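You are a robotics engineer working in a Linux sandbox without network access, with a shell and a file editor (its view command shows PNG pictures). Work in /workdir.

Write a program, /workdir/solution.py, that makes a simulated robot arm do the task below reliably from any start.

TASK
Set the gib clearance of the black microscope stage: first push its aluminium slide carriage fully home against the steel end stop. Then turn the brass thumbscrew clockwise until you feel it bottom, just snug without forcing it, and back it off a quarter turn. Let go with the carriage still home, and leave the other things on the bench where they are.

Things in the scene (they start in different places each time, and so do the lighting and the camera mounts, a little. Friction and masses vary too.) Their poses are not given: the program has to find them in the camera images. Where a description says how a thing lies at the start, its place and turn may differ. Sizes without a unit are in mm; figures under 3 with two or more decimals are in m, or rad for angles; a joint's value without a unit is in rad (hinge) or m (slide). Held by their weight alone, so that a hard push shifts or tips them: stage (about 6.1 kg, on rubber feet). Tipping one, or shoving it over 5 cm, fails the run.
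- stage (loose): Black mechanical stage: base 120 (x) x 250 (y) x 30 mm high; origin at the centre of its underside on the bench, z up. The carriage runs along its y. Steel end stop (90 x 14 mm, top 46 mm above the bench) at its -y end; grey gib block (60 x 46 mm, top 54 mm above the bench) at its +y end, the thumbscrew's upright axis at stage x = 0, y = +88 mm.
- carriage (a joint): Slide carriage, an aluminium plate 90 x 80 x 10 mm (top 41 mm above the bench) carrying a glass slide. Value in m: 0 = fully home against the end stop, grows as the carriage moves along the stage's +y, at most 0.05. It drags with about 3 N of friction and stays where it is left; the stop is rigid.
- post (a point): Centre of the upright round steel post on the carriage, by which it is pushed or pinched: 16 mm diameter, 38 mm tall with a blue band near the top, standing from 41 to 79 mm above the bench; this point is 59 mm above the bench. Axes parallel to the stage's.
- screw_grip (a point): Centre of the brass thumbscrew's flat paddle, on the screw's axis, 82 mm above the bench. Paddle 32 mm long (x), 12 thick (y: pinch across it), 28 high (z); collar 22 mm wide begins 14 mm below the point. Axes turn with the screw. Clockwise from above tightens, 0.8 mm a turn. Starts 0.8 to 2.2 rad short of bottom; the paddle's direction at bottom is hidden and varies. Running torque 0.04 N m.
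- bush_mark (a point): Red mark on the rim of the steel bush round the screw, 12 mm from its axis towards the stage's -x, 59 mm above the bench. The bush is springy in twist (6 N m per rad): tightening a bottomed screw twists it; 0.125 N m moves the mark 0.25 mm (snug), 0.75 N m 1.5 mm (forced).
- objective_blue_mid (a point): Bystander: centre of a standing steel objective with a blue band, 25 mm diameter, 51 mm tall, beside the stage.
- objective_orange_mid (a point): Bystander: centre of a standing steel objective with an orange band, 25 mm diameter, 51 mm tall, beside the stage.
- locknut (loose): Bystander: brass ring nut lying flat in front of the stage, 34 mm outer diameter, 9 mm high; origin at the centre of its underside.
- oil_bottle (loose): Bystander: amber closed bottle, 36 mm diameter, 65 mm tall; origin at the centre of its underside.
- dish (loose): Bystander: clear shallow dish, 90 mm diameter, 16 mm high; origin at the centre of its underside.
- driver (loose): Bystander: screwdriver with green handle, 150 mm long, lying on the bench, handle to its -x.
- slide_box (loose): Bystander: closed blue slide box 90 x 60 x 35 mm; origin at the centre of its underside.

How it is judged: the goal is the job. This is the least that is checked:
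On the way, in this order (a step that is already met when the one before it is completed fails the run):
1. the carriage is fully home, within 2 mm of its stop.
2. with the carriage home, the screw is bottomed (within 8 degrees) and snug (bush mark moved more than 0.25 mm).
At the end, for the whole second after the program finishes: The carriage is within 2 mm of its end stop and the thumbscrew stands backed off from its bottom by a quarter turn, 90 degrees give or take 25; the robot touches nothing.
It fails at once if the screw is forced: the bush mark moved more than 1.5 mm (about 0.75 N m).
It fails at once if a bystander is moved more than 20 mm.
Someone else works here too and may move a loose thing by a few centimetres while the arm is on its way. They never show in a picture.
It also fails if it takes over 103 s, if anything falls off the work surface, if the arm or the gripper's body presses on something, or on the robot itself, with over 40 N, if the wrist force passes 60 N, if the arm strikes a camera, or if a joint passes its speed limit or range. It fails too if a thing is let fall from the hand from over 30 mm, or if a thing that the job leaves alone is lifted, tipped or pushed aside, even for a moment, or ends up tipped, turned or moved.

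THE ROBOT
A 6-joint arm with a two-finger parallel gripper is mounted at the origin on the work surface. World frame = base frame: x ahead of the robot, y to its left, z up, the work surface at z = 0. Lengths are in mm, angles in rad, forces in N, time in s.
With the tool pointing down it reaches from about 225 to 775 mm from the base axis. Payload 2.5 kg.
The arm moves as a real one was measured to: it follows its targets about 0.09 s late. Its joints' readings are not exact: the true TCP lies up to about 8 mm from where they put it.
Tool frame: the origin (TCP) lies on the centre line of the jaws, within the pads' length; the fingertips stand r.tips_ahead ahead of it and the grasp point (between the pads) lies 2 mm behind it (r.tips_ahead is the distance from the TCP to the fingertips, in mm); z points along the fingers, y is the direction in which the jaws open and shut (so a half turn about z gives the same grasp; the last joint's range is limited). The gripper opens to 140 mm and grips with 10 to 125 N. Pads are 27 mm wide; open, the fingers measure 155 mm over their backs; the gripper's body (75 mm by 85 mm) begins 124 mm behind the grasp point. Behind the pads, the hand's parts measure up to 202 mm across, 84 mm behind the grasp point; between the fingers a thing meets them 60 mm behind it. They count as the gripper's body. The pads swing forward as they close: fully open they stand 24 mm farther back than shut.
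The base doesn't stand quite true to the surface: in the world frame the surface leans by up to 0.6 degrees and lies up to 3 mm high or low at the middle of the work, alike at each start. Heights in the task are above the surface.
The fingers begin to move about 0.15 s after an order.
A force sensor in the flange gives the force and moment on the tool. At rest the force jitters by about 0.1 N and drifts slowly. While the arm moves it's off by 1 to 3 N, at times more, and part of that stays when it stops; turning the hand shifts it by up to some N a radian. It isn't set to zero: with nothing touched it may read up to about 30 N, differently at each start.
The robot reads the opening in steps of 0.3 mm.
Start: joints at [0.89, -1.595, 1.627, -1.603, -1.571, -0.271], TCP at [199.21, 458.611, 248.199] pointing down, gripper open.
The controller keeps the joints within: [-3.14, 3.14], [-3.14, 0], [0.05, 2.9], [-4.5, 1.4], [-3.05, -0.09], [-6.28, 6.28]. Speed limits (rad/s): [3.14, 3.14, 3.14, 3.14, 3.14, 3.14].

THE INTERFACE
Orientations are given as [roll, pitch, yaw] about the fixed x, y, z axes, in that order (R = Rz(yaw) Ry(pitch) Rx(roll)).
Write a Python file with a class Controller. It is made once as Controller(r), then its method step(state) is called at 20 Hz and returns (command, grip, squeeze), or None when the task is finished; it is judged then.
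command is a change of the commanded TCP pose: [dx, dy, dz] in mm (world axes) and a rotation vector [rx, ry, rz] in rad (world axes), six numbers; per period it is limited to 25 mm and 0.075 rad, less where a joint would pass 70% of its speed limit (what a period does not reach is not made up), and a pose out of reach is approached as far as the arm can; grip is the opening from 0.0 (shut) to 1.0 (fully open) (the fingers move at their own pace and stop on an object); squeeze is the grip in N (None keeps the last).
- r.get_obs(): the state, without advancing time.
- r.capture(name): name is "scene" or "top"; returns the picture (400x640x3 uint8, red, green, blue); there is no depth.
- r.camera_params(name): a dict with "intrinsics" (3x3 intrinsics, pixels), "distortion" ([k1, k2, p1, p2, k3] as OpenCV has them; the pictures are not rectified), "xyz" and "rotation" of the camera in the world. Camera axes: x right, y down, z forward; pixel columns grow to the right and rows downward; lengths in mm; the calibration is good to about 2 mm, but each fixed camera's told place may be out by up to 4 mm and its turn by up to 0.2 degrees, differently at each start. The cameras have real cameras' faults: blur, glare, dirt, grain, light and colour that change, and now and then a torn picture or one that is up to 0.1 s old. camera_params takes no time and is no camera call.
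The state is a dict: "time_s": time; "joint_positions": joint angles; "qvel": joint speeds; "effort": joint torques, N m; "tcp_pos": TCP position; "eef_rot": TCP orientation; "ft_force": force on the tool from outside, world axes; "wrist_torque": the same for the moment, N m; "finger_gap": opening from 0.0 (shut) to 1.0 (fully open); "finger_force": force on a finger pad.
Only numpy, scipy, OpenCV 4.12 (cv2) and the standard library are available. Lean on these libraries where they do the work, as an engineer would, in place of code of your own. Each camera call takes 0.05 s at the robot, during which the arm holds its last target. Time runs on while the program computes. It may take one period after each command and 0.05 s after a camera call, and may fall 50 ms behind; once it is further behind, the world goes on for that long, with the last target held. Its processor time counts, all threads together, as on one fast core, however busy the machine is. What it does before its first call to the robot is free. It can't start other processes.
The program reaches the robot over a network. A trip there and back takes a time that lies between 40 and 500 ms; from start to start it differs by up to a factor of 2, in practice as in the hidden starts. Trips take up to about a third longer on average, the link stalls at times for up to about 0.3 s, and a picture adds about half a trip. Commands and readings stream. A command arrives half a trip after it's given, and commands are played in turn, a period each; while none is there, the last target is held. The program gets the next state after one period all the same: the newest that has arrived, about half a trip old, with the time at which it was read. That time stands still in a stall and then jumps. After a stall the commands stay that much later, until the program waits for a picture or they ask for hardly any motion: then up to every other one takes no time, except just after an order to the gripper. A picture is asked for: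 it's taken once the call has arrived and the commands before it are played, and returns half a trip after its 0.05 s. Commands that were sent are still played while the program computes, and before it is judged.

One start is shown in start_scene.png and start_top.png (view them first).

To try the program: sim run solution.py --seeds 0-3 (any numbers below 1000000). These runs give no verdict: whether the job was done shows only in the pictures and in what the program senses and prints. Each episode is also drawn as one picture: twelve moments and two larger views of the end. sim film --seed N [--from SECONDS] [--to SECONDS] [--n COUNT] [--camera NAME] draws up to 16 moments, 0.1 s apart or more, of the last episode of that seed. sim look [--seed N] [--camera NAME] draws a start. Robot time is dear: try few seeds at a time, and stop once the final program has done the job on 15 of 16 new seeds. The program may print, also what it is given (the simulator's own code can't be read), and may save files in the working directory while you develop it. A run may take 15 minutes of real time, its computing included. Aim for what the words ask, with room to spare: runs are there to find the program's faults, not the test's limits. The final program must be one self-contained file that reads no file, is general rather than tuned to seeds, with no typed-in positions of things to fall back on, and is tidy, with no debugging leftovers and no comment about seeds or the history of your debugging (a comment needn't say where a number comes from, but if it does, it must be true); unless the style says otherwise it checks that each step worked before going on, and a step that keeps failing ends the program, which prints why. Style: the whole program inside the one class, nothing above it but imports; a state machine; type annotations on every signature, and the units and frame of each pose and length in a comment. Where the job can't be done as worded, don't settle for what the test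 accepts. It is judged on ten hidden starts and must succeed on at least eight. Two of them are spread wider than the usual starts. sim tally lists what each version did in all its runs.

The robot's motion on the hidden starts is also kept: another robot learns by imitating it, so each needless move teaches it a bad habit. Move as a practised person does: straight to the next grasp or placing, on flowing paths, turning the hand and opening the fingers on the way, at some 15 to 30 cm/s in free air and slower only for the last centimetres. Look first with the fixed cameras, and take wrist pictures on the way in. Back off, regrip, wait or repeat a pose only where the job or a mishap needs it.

View /workdir/start_scene.png

View /workdir/start_top.png

```bash
cd /workdir; ls -la; sim --help; sim run --help; sim look --help; sim film --help; nproc; python3 -V
```

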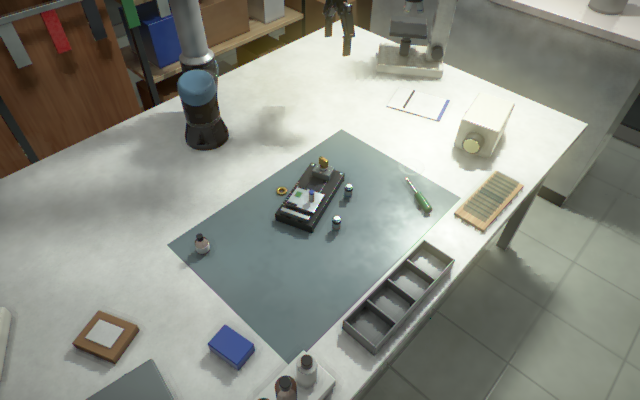

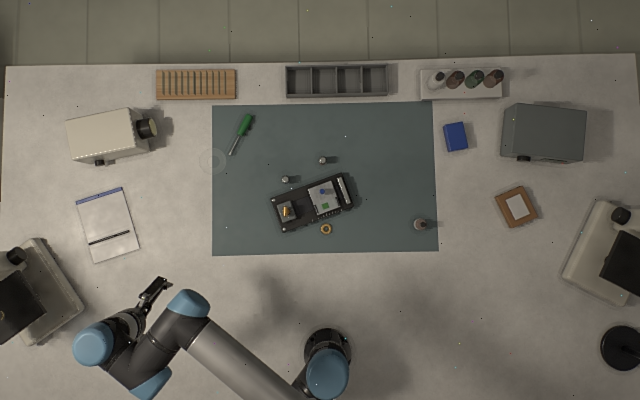

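```text
total 552
drwxr-xr-x  3 agent agent   4096 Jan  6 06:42 .
drwxr-xr-x 23 root  root    4096 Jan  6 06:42 ..
drwxr-xr-x  2 agent agent   4096 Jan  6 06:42 pics
-rw-r--r--  1 agent agent 290749 Jan  1  1970 start_scene.png
-rw-r--r--  1 agent agent 259548 Jan  1  1970 start_top.png
usage: sim [-h] {run,look,film,tally} ...

positional arguments:
  {run,look,film,tally}

options:
  -h, --help            show this help message and exit
usage: sim run [-h] [--seeds SEEDS] [--film] program

positional arguments:
  program

options:
  -h, --help     show this help message and exit
  --seeds SEEDS
  --film
usage: sim look [-h] [--seed SEED] [--camera CAMERA]

options:
  -h, --help       show this help message and exit
  --seed SEED
  --camera CAMERA
usage: sim film [-h] [--seed SEED] [--from START] [--to STOP] [--n N]
                [--camera CAMERA]

options:
  -h, --help       show this help message and exit
  --seed SEED
  --from START
  --to STOP
  --n N
  --camera CAMERA
4
Python 3.13.15
```

```bash
cd /workdir; sim look --seed 1; ls pics; mkdir -p data; cat > grab.py <<'E'
import numpy as np, pickle, time, os
class Controller:
    def __init__(s,r):
        s.r=r
        d={'obs':r.get_obs(),'tips':r.tips_ahead}
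        for n in ('top','scene'):
            d[n+'_p']=r.camera_params(n)
            d[n]=[]
        for i in range(3):
            for n in ('top','scene'):
                d[n].append(r.capture(n)); print(r.get_obs()['time_s'])
        k=len(os.listdir('/workdir/data'))
        print(k,{a:b for a,b in d.items() if a not in('top','scene')}, [a for a in dir(r) if a[0]!='_'])
        pickle.dump(d,open('/workdir/data/%d.pkl'%k,'wb'))
    def step(s,st): return None
E
sim run grab.py --seeds 0; ls data pics; sim tally
```

```text
picture: /workdir/pics/look_1.png
look_1.png
seed 0: ran (2.37 s)
  peaks (forces smoothed over 0.04 s; joint_speed as a share of its limit): {'wrist_N': 0.02, 'joint_speed': 0.0}
  printed:
    0.1333
    0.3167
    0.5
    0.675
    0.85
    1.025
    0 {'obs': {'time_s': 0.0, 'joint_positions': array([ 0.889704, -1.5945  ,  1.6272  , -1.6035  , -1.5708  , -0.271308]), 'qvel': array([ 0.00092268, -0.00064536, -0.00204325, -0.00058568, -0.00193078,
            0.000391  ]), 'effort': array([-1.33258752e-01, -2.27100397e+01, -2.36755337e+01, -2.63012108e+00,
           -1.91726003e-02,  6.10459266e-03]), 'tcp_pos': array([199.20850687, 458.61136294, 248.1988611 ]), 'eef_rot': array([ 3.14158813e+00, -2.55445470e-06,  1.16101200e+00]), 'ft_force': array([  4.33394796,   7.64133861, -12.7553212 ]), 'wrist_torque': array([ 0.18706488, -0.24732816, -0.08339834]), 'finger_force': 0.0, 'finger_gap': 0.9991428571428569}, 'tips': 17.0, 'top_p': {'intrinsics': array([[479.2,   0. , 321.4],
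           [  0. , 479.2, 170.7],
           [  0. ,   0. ,   1. ]]), 'distortion': array([ 0.16, -0.22,  0.  ,  0.  ,  0.  ]), 'xyz': array([ 430.0841987 ,  -13.71635697, 1577.82136689]), 'rotation': array([-3.04566415,  0.00498007, -1.57672777])}, 'scene_p': {'intrinsics': array([[434.675,   0.   , 320.8  ],
           [  0.   , 434.675, 200.535],
           [  0.   ,   0.   ,   1.   ]]), 'distortion': array([0., 0., 0., 0., 0.]), 'xyz': array([1119.75483529, -613.86417032,  996.32514212]), 'rotation': array([-2.40898907e+00, -1.91082510e-03,  7.32611029e-01])}} ['PlanningError', 'camera_params', 'capture', 'get_obs', 'tips_ahead']
1 run
data:
0.pkl

pics:
look_1.png
version 1, grab.py: 1 runs, on seeds 0; peak wrist force 0 N, highest fall 0 mm, largest shift of a thing to be left alone 0 mm
The program as it stands hasn't run.
```

View /workdir/pics/look_1.png

```bash
cd /workdir; sim look --seed 1 --camera top; sim look --seed 1 --camera foo; python3 -c "
import cv2,glob,pickle,numpy as np
for f in glob.glob('pics/*'): print(f,cv2.imread(f).shape)
d=pickle.load(open('data/0.pkl','rb'))
a=d['top'][0][140:260,240:400,::-1];b=d['scene'][0][135:255,230:390,::-1]
cv2.imwrite('z.png',np.hstack([cv2.resize(x,None,fx=6,fy=6,interpolation=cv2.INTER_CUBIC) for x in(a,b)]))
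"
```

View /workdir/z.png

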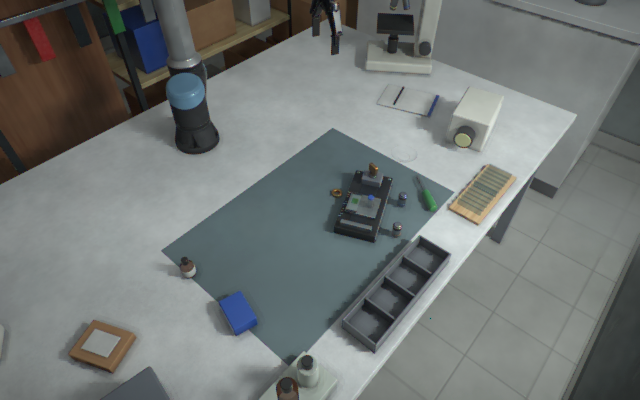

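```text
picture: /workdir/pics/look_2.png
pics/look_1.png (400, 640, 3)
pics/look_2.png (400, 640, 3)
refused: cameras: scene, top
```

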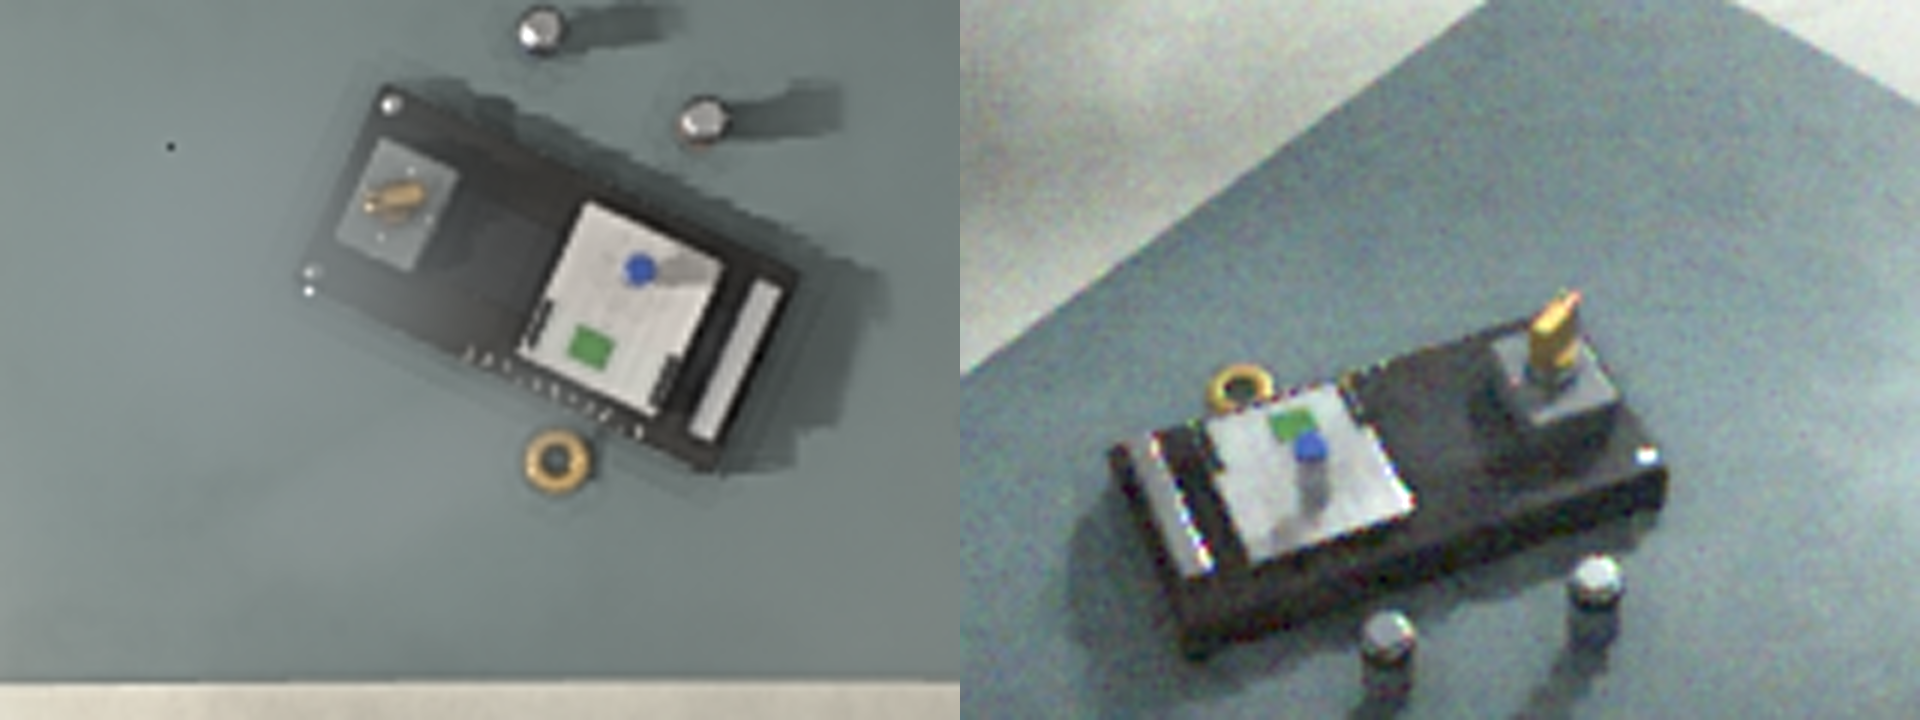

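```bash
cd /workdir; sed -i "s/; print(r.get_obs()\['time_s'\])//; s/^        print(k,.*/        print(k,d['top_p']['xyz'],d['top_p']['rotation'],d['scene_p']['xyz'],r.get_obs()['time_s'])/" grab.py; sim run grab.py --seeds 1-9 | grep -v peaks; mkdir -p looks; for s in $(seq 100 139); do for c in top scene; do f=$(sim look --seed $s --camera $c | awk '{print $2}'); mv $f looks/${c}_$s.png; done; done
python3 -c "
import cv2,numpy as np
im=[cv2.imread('looks/top_%d.png'%s)[70:290,190:460] for s in range(100,140)]
cv2.imwrite('z.png',np.vstack([np.hstack(im[i*8:i*8+8]) for i in range(5)]))
"
```

View /workdir/z.png

```text
seed 1: ran (2.53 s)
  printed:
    1 [ 415.163017     -4.0406432  1600.60300594] [-3.03900045  0.00881487 -1.59098504] [1121.50404046 -635.63396525  959.72030657] 1.1833
seed 2: ran (2.4 s)
  printed:
    4 [ 424.85435056   13.85171957 1603.74227269] [-3.04221336 -0.01437605 -1.55581399] [1139.64387361 -609.24199797  984.0083667 ] 1.0583
seed 3: ran (2.5 s)
  printed:
    2 [ 438.12289774   -3.07882943 1604.90381427] [-3.06471758  0.01247256 -1.54755084] [1138.2222482  -625.14118714  985.04617434] 1.15
seed 4: ran (2.38 s)
  printed:
    3 [ 415.82962741  -16.87953775 1604.7826796 ] [-3.03627109  0.01666387 -1.55752748] [1135.9975641  -599.43969389  983.14568164] 1.0333
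seed 5: ran (2.59 s)
  printed:
    5 [ 424.03553084    8.50912785 1591.98586635] [-3.04951589 -0.0064443  -1.58558158] [1125.06669991 -627.24990201  982.92085706] 1.2417
seed 6: ran (2.43 s)
  printed:
    6 [ 452.09057539  -17.9930914  1592.66117485] [-3.05838197  0.00399564 -1.55887314] [1120.91130098 -621.30211927  989.09815481] 1.0833
seed 7: ran (2.49 s)
  printed:
    7 [ 412.38117373  -12.30754666 1584.06289772] [-3.03661889  0.01573774 -1.54200521] [1114.35371199 -632.4604225   958.45664423] 1.1417
seed 8: ran (2.88 s)
  printed:
    8 [ 446.09298312    6.06673307 1594.71324961] [-3.05932484 -0.01421852 -1.54708163] [1151.72399451 -615.605647    958.13512625] 1.5167
seed 9: ran (2.53 s)
  printed:
    9 [ 423.24234039   -5.22275642 1604.26226072] [-3.03926123  0.00541065 -1.59710204] [1128.39498795 -607.75760376  969.98604043] 1.1833
9 run
```

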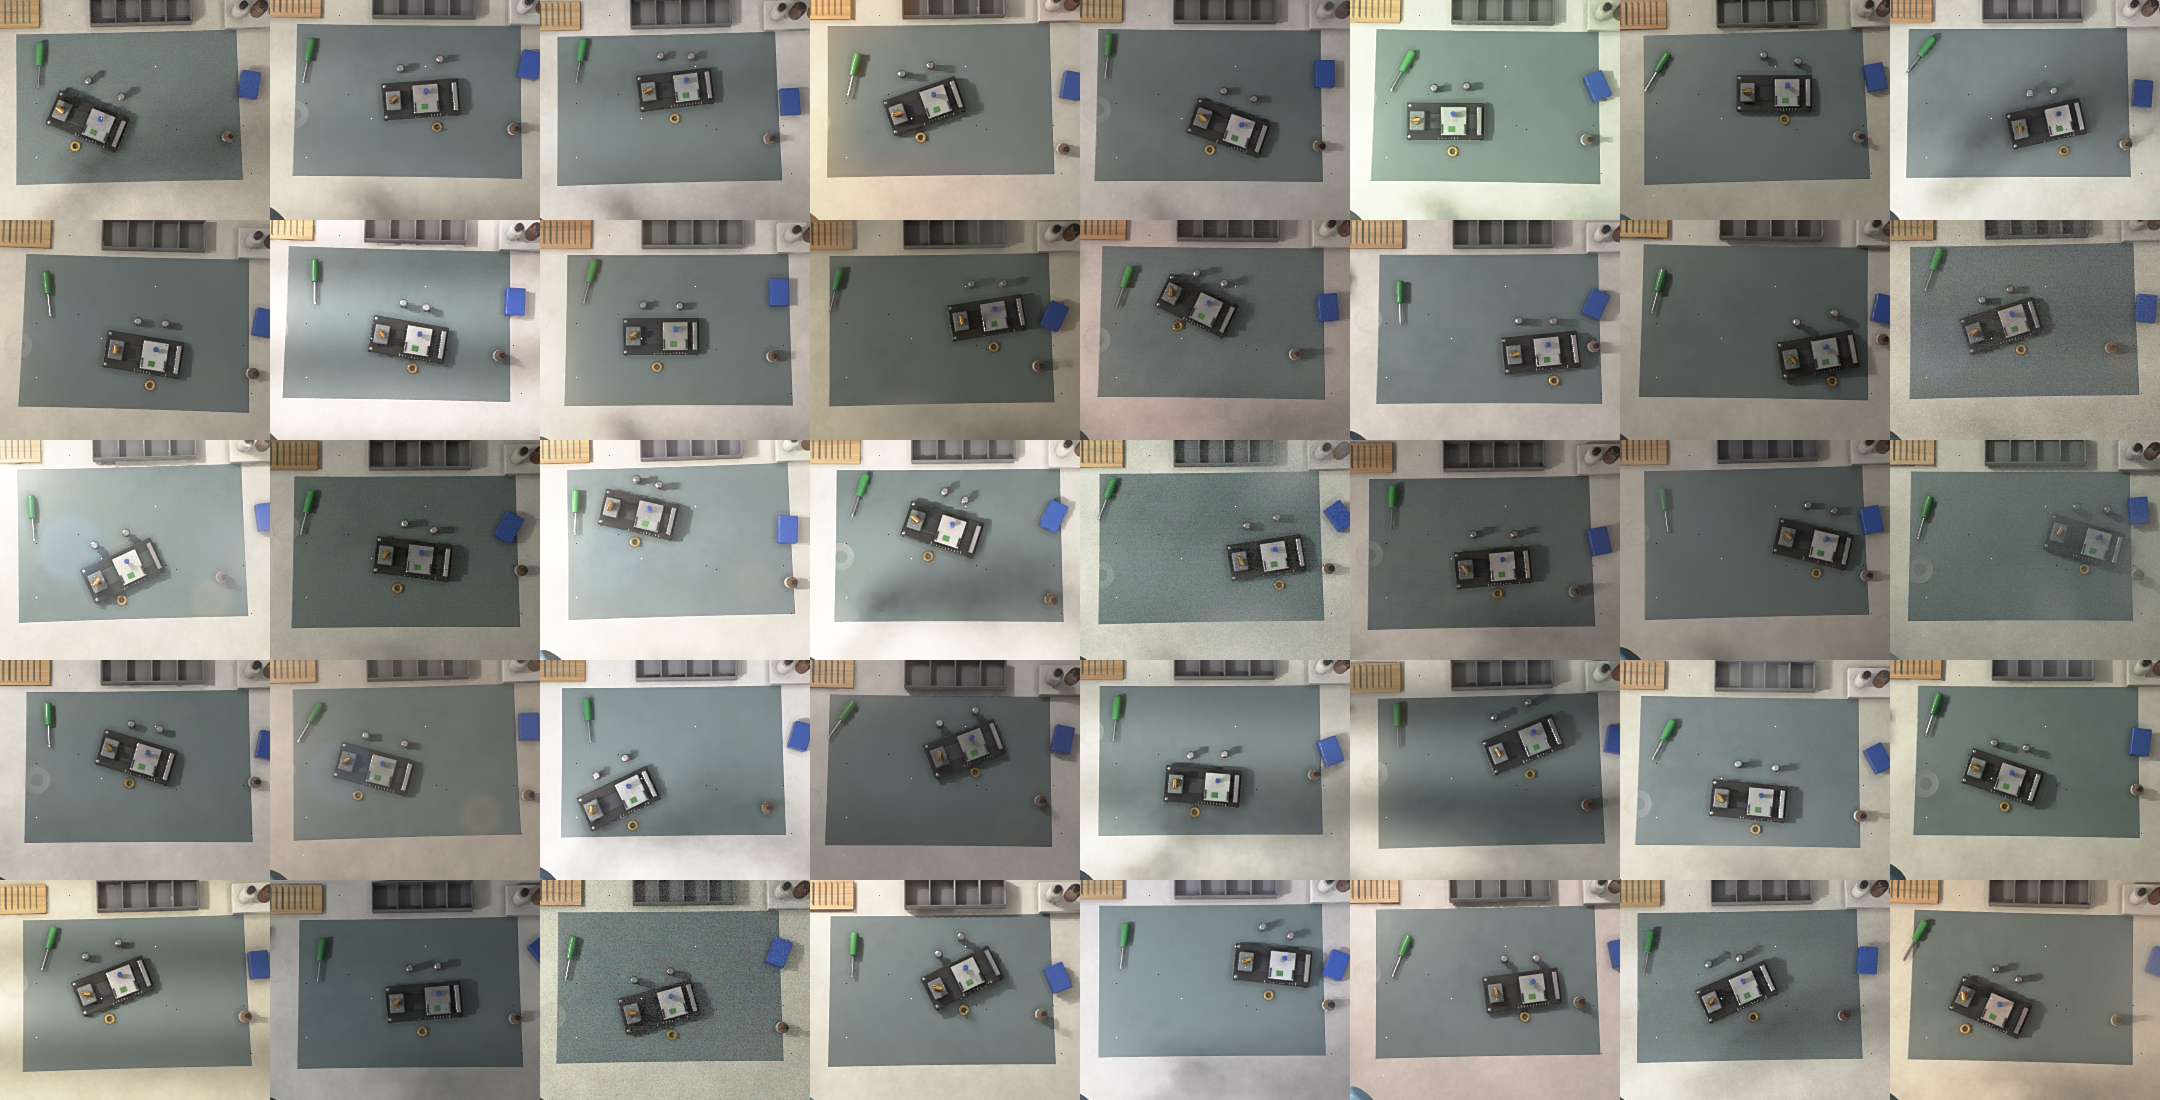

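```bash
cd /workdir; cat > lib.py <<'E'
import numpy as np,cv2,pickle
from scipy.spatial.transform import Rotation as Ro
def proj(p,P):
    R=Ro.from_euler('xyz',p['rotation']).as_matrix()
    q=(P-p['xyz'])@R
    x=q[...,:2]/q[...,2:]; r2=(x**2).sum(-1,keepdims=True);k=p['distortion']
    x=x*(1+k[0]*r2+k[1]*r2**2)
    K=p['intrinsics'];return x*[K[0,0],K[1,1]]+K[:2,2]
def load(i): return pickle.load(open('data/%d.pkl'%i,'rb'))
E
python3 -c "
from lib import *
rows=[]
for i in range(10):
    d=load(i);o=[]
    for n in('top','scene'):
        im=np.mean(d[n],0).astype(np.uint8)
        X,Y=np.meshgrid(np.arange(750,300,-2.),np.arange(300,-300,-2.),indexing='ij')
        uv=proj(d[n+'_p'],np.dstack([X,Y,X*0+41])).astype(np.float32)
        o.append(cv2.remap(im,uv,None,cv2.INTER_CUBIC)[...,::-1])
    rows.append(np.vstack(o))
cv2.imwrite('z.png',cv2.resize(np.vstack([np.hstack(rows[:5]),np.hstack(rows[5:])]),None,fx=1.33,fy=1.33))
"
```

View /workdir/z.png

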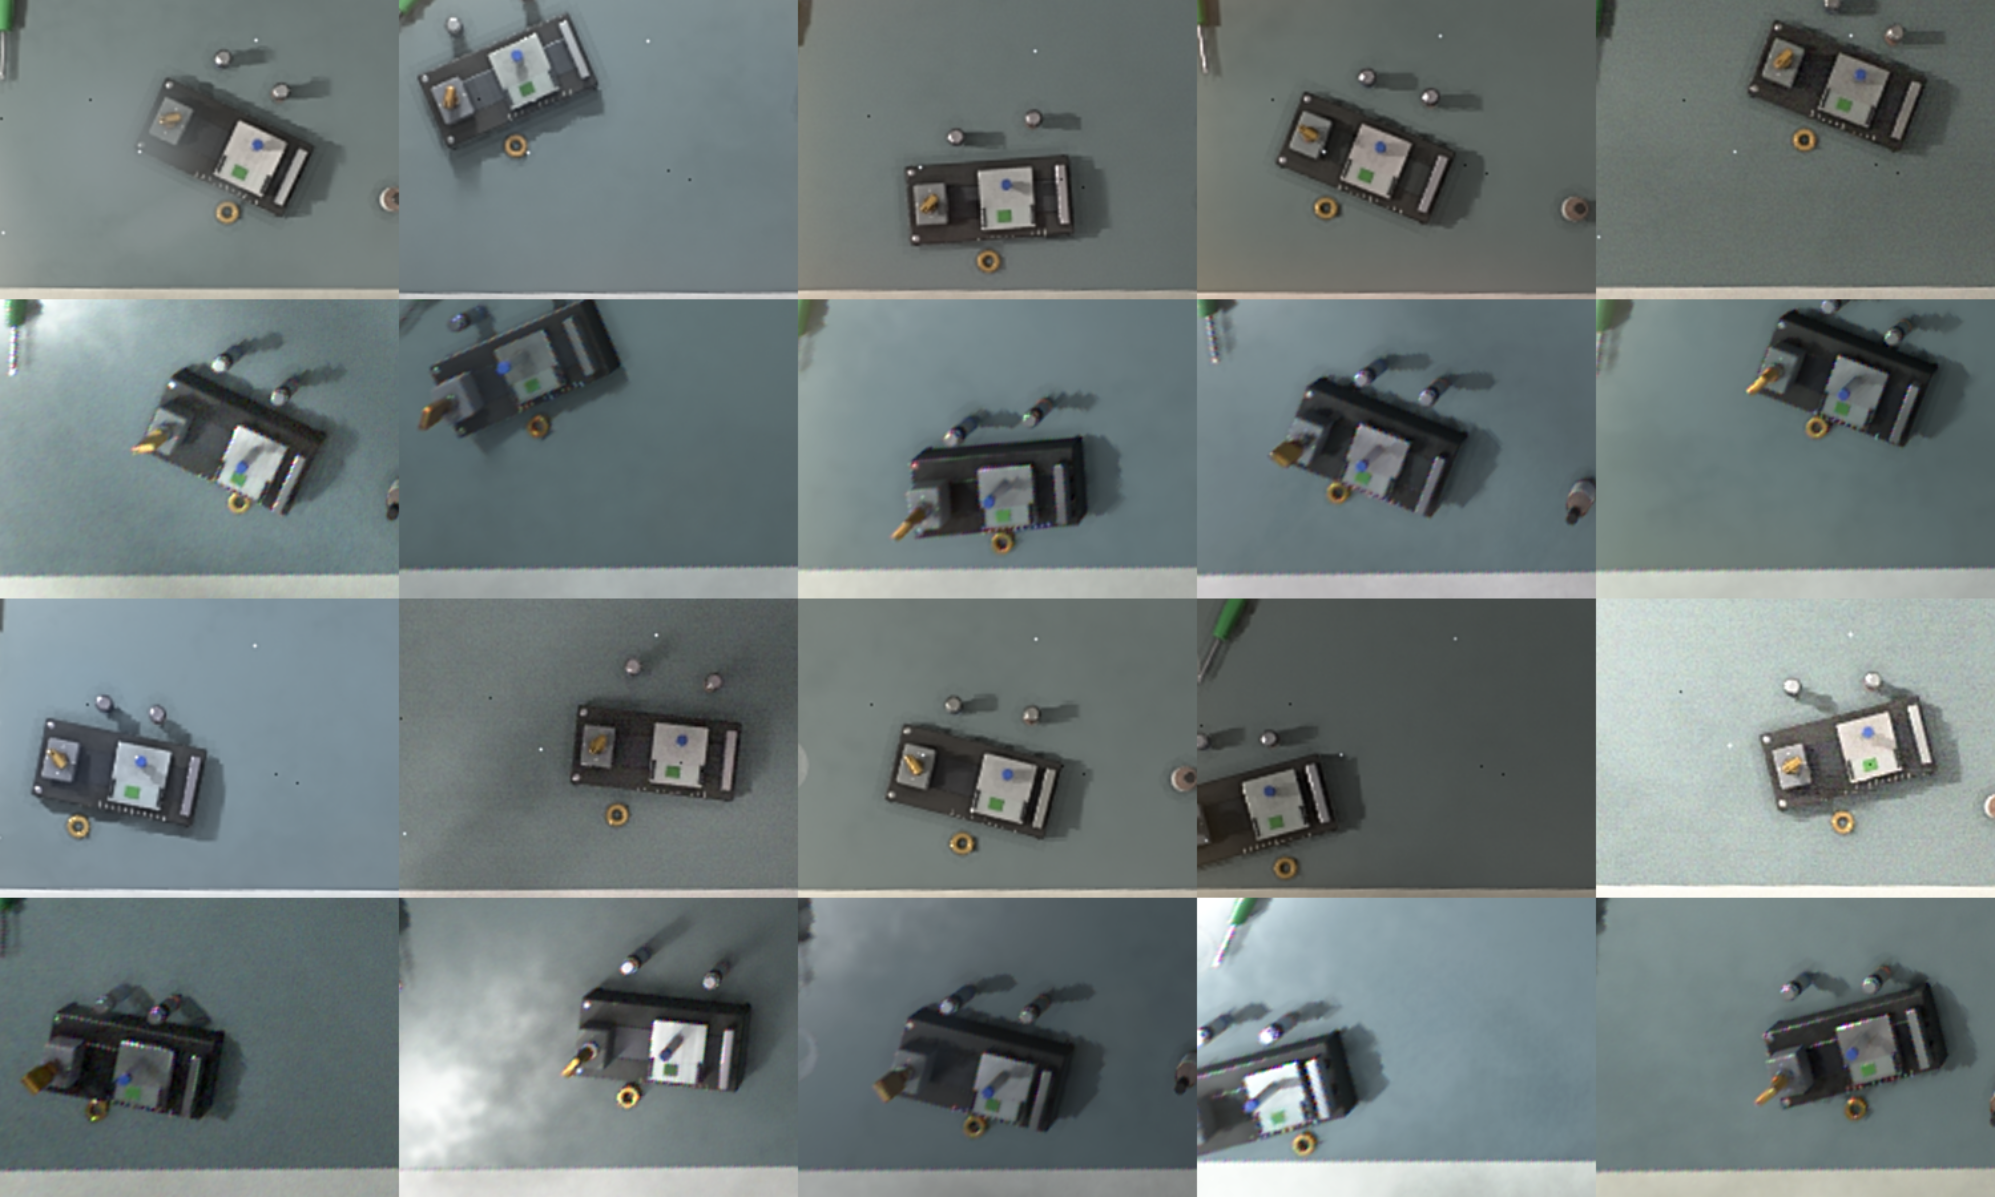

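```bash
cd /workdir; cat > vis.py <<'E'
from lib import *
from scipy.optimize import minimize
from scipy.ndimage import map_coordinates
import time
STOP_Y=-107.;HOME_Y=-60.
def rz(a): c,s=np.cos(a),np.sin(a);return np.array([[c,-s,0],[s,c,0],[0,0,1]])
def W(pose,P): return P@rz(pose[2]).T+[pose[0],pose[1],0]
def loggray(im): return np.log(im.astype(np.float32).mean(2)+10)
def coarse(p,im):
    xs,ys=np.arange(150,950,4.),np.arange(-550,550,4.)
    X,Y=np.meshgrid(xs,ys,indexing='ij')
    g=cv2.remap(loggray(im),proj(p,np.dstack([X,Y,X*0+41])).astype(np.float32),None,cv2.INTER_LINEAR,borderMode=cv2.BORDER_REPLICATE)
    g=g-cv2.GaussianBlur(g,(0,0),5); g=g/np.sqrt(cv2.GaussianBlur(g*g,(0,0),12)+.05**2)
    best=(-1,)
    u,v=np.meshgrid(np.arange(-152,153,4.),np.arange(-152,153,4.),indexing='ij')
    for a in np.radians(np.arange(-180,180,6)):
        x=u*np.cos(a)+v*np.sin(a);y=-u*np.sin(a)+v*np.cos(a)
        box=lambda w,l,c:(abs(x)<w/2)&(abs(y-c)<l/2)
        t=(-.7*box(120,250,0)+1.3*box(90,14,STOP_Y)+.8*box(60,46,88)+.7*box(90,80,HOME_Y+18)+.7*box(90,80,HOME_Y+36)).astype(np.float32)
        t-=cv2.GaussianBlur(t,(0,0),5)
        m=cv2.matchTemplate(g,t,cv2.TM_CCORR)/np.linalg.norm(t)
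        _,s,_,(j,i)=cv2.minMaxLoc(m)
        if s>best[0]: best=(s,xs[i+38],ys[j+38],a)
    return best
def rect(w,l,c,z,pol,mov):
    o=[]
    for s in(-1,1):
        for y in np.arange(-l/2+4,l/2-3,5.): o.append([s*w/2,c+y,z,-s*pol,0,0,mov])
        for x in np.arange(-w/2+4,w/2-3,5.): o.append([x,c+s*l/2,z,0,-s*pol,0,mov])
    return np.array(o)
def refine(p,im,pose,parts):
    E=np.vstack([rect(*a) for a in parts])
    L=loggray(im)
    def score(q,g,d):
        P=E[:,:3].copy();P[:,1]+=E[:,6]*q[3]
        PP=np.stack([P+d*E[:,3:6],P-d*E[:,3:6]])
        uv=proj(p,W([q[0],q[1],q[2]/100],PP))
        v=map_coordinates(g,[uv[...,1],uv[...,0]],order=1)
        return -np.tanh((v[0]-v[1])/.8).mean()
    g=cv2.GaussianBlur(L,(0,0),1.2)
    q=min(([pose[0],pose[1],pose[2]*100,c] for c in range(0,52,3)),key=lambda q:score(q,g,4))
    for s,d,st in((1.2,4,4),(.7,2,1)):
        g=cv2.GaussianBlur(L,(0,0),s)
        r=minimize(score,q,args=(g,d),method='Nelder-Mead',options=dict(initial_simplex=np.vstack([q,q+st*np.eye(4)]),xatol=.1,fatol=1e-3));q=r.x
    return np.array([q[0],q[1],q[2]/100,q[3]]),-r.fun
PARTS=[(120,250,0,30,-1,0),(90,14,STOP_Y,46,1,0),(60,46,88,54,1,0),(90,80,HOME_Y,41,1,1)]
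if __name__=='__main__':
    acc={};
    for i in range(10):
        d=load(i)
        for n in('top','scene'):
            t=time.time();b=coarse(d[n+'_p'],d[n][0]);t1=time.time();q,s=refine(d[n+'_p'],d[n][0],b[1:],PARTS)
            print(i,n,np.round(b,2),np.round(q,3),round(s,2),round(t1-t,3),round(time.time()-t1,3))
            if n=='top':
              for k,(z,mv) in enumerate([(30,0),(46,0),(41,1),(79,1)]):
                X,Y=np.meshgrid(np.arange(80,-80,-.25),np.arange(140,-140,-.25),indexing='ij')
                uv=proj(d['top_p'],W(q,np.dstack([X,Y+mv*q[3],X*0+z]))).astype(np.float32)
                acc[k]=acc.get(k,0)+cv2.remap(np.mean(d['top'],0).astype(np.float32),uv,None,cv2.INTER_CUBIC)/10
    pickle.dump(acc,open('acc.pkl','wb'))
    cv2.imwrite('z.png',np.vstack([np.hstack([acc[0],acc[1]]),np.hstack([acc[2],acc[3]])])[...,::-1]*1.3)
E
python3 vis.py
```

View /workdir/z.png

```text
0 top [ 3.626e+01  5.300e+02 -3.800e+01 -4.200e-01] [ 5.30188e+02 -3.77480e+01 -4.38000e-01  1.80250e+01] 0.34 0.157 0.073
0 scene [ 2.101e+01  5.220e+02 -3.800e+01 -4.200e-01] [ 5.22758e+02 -3.78270e+01 -4.46000e-01  1.88500e+01] 0.2 0.129 0.078
1 top [3.407e+01 6.340e+02 1.380e+02 4.200e-01] [6.32085e+02 1.36873e+02 4.01000e-01 3.40220e+01] 0.29 0.184 0.072
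1 scene [3.057e+01 6.380e+02 1.300e+02 4.200e-01] [6.38754e+02 1.25454e+02 4.01000e-01 3.54480e+01] 0.21 0.105 0.061
2 top [3.891e+01 4.500e+02 1.000e+01 1.000e-01] [4.50101e+02 1.16360e+01 7.20000e-02 3.59180e+01] 0.44 0.092 0.061
2 scene [1.939e+01 4.500e+02 1.400e+01 1.000e-01] [4.52313e+02 1.08150e+01 8.10000e-02 3.52790e+01] 0.19 0.112 0.064
3 top [ 3.336e+01  5.140e+02  4.600e+01 -4.200e-01] [ 5.14371e+02  4.66420e+01 -3.79000e-01  4.45930e+01] 0.43 0.102 0.055
3 scene [  19.46  442.   -322.     -1.57] [ 445.282 -316.496   -1.57    22.45 ] 0.09 0.172 0.111
4 top [ 3.732e+01  6.260e+02 -6.600e+01 -4.200e-01] [ 6.22871e+02 -6.36570e+01 -3.65000e-01  3.62140e+01] 0.42 0.135 0.056
4 scene [ 2.263e+01  6.460e+02 -7.400e+01 -4.200e-01] [ 6.35541e+02 -6.96100e+01 -3.68000e-01  3.63110e+01] 0.25 0.124 0.083
5 top [ 3.694e+01  4.900e+02  1.220e+02 -2.100e-01] [ 4.89379e+02  1.21109e+02 -1.97000e-01  3.00420e+01] 0.35 0.113 0.064
5 scene [ 2.281e+01  4.940e+02  1.180e+02 -2.100e-01] [ 4.89105e+02  1.15892e+02 -1.93000e-01  2.93910e+01] 0.2 0.115 0.082
6 top [ 4.238e+01  5.180e+02 -8.600e+01 -1.000e-01] [ 5.18771e+02 -8.66690e+01 -1.10000e-01  2.74890e+01] 0.44 0.111 0.067
6 scene [ 18.21 518.   -82.     0.  ] [ 5.18809e+02 -8.59720e+01 -4.30000e-02  2.71170e+01] 0.19 0.087 0.065
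7 top [ 3.684e+01  4.780e+02  3.400e+01 -2.100e-01] [ 4.76822e+02  3.60720e+01 -2.45000e-01  1.42640e+01] 0.43 0.129 0.074
7 scene [ 1.986e+01  4.740e+02  3.800e+01 -2.100e-01] [ 4.77721e+02  3.83130e+01 -2.56000e-01  1.41260e+01] 0.17 0.142 0.057
8 top [3.333e+01 4.300e+02 2.220e+02 2.100e-01] [4.29761e+02 2.24065e+02 2.56000e-01 1.82120e+01] 0.42 0.101 0.055
8 scene [  17.7  414.  -254.     0. ] [ 405.751 -254.672   -0.      21.226] 0.09 0.09 0.055
9 top [ 3.659e+01  5.180e+02 -8.200e+01  2.100e-01] [ 5.19127e+02 -8.02820e+01  2.48000e-01  2.93020e+01] 0.38 0.101 0.063
9 scene [ 2.648e+01  5.180e+02 -7.800e+01  2.100e-01] [ 5.12945e+02 -8.16630e+01  2.79000e-01  2.93320e+01] 0.22 0.084 0.053
[ WARN:0@20.509] global loadsave.cpp:1063 imwrite_ Unsupported depth image for selected encoder is fallbacked to CV_8U.
```

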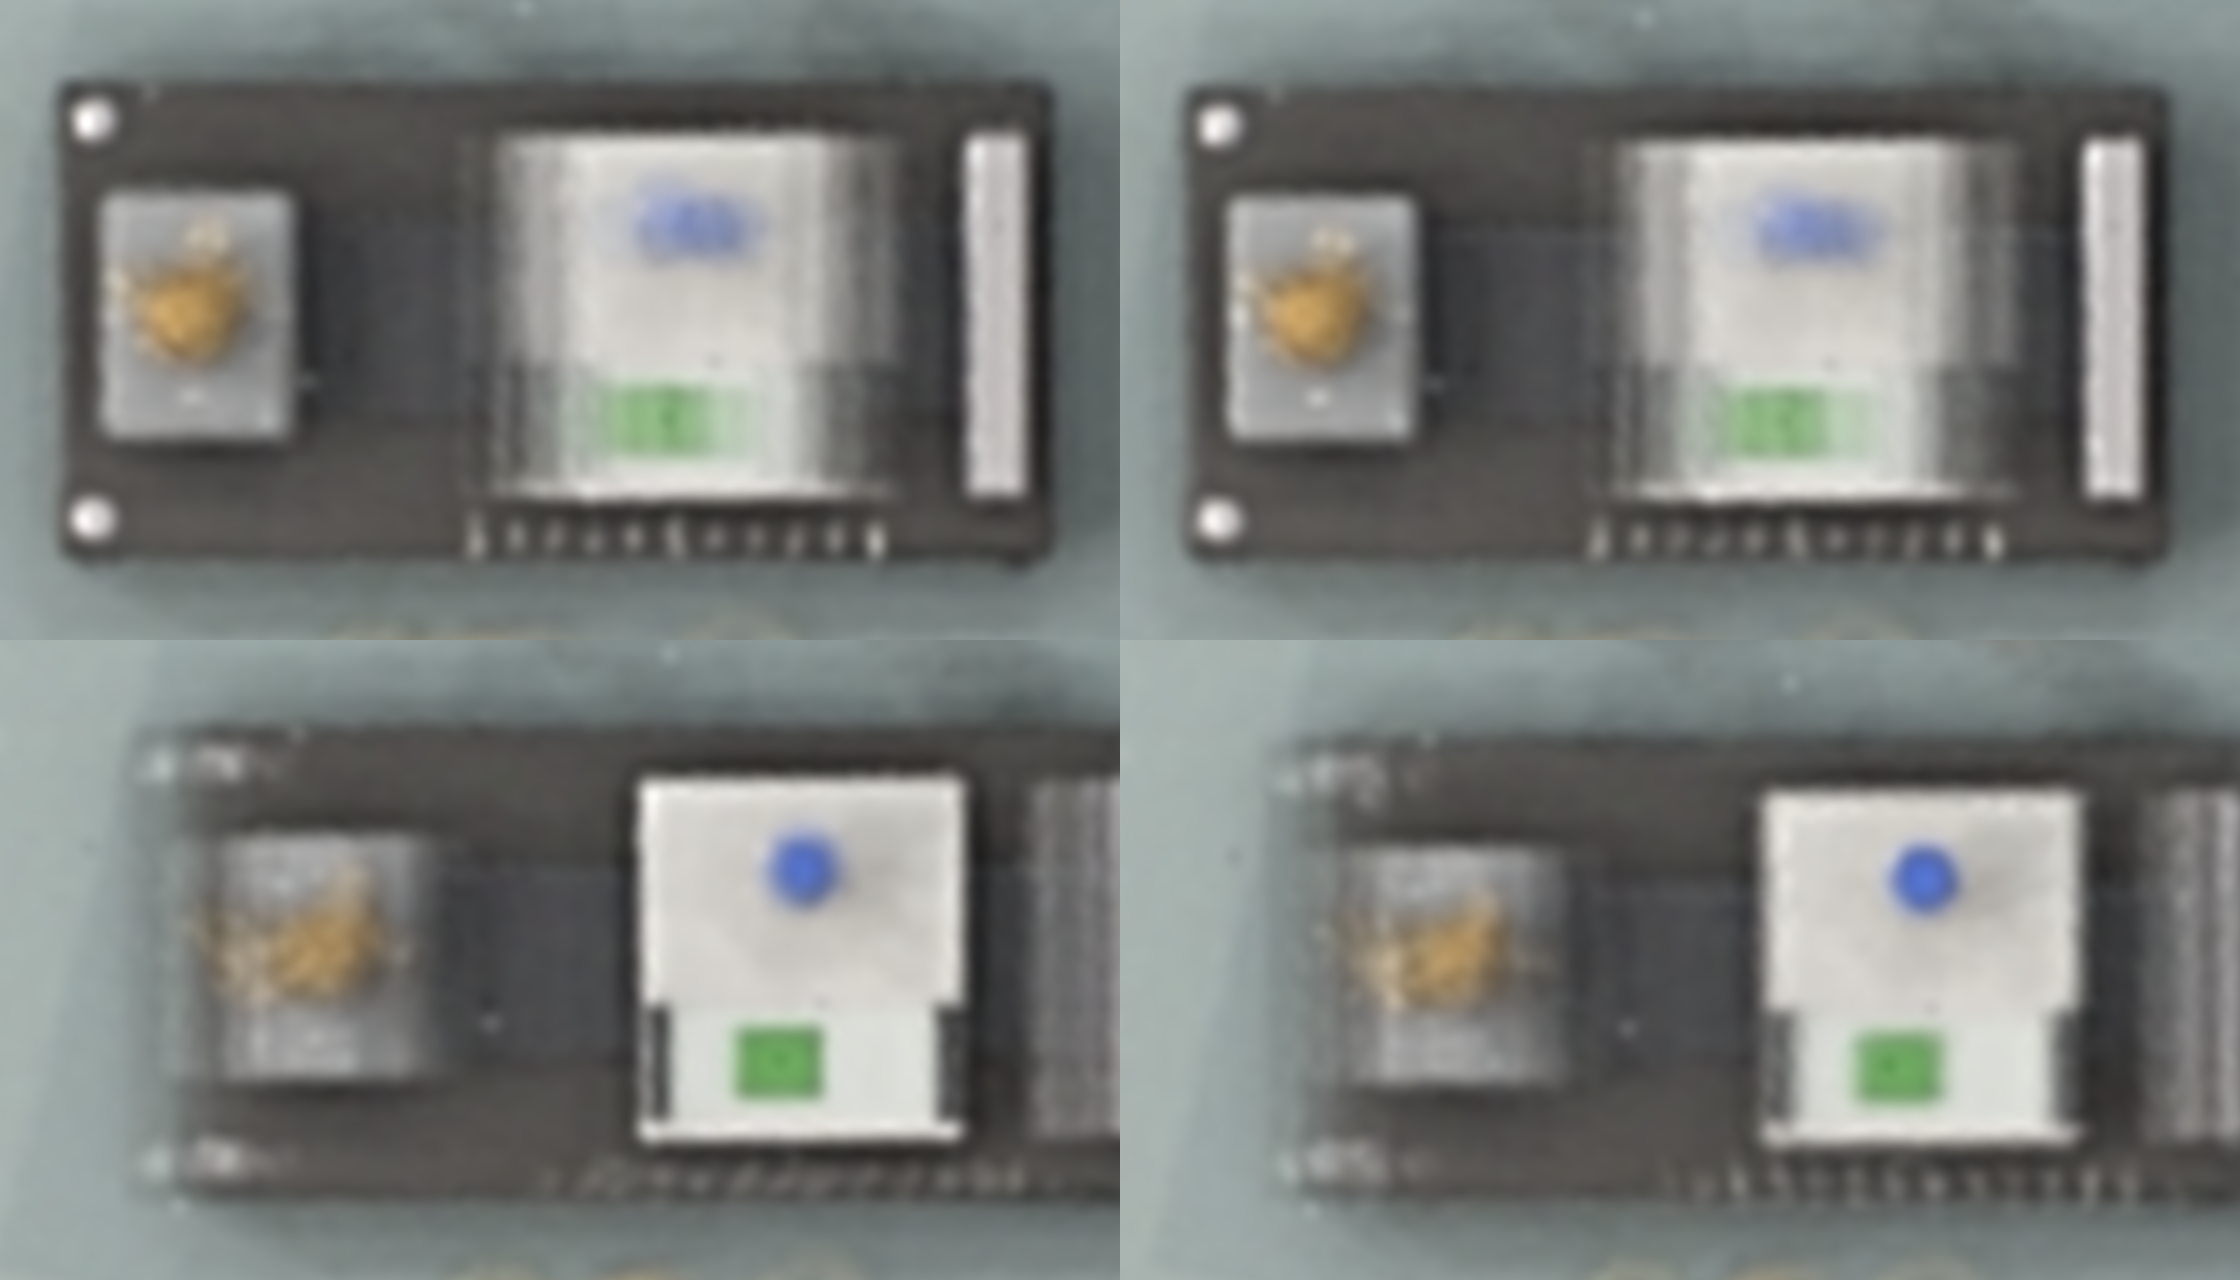

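```bash
cd /workdir; python3 -c "
from vis import *
o=[]
for i in range(10):
    d=load(i);b=coarse(d['top_p'],d['top'][0]);q,s=refine(d['top_p'],d['top'][0],b[1:],PARTS);c=[]
    for n in('top','scene'):
        u,v=proj(d[n+'_p'],W(q,np.array([0,88,82.]))).round().astype(int)
        im=d[n][0][v-14:v+14,u-14:u+14]
        l=np.log(im+15.);y=np.clip((l[...,0]*.6+l[...,1]*.4-l[...,2])*200+50,0,255).astype(np.uint8)
        c+=[im[...,::-1],np.dstack([y]*3)]
    o.append(np.vstack(c))
cv2.imwrite('z.png',cv2.resize(np.hstack(o),None,fx=7,fy=7,interpolation=cv2.INTER_CUBIC))
"
```

View /workdir/z.png

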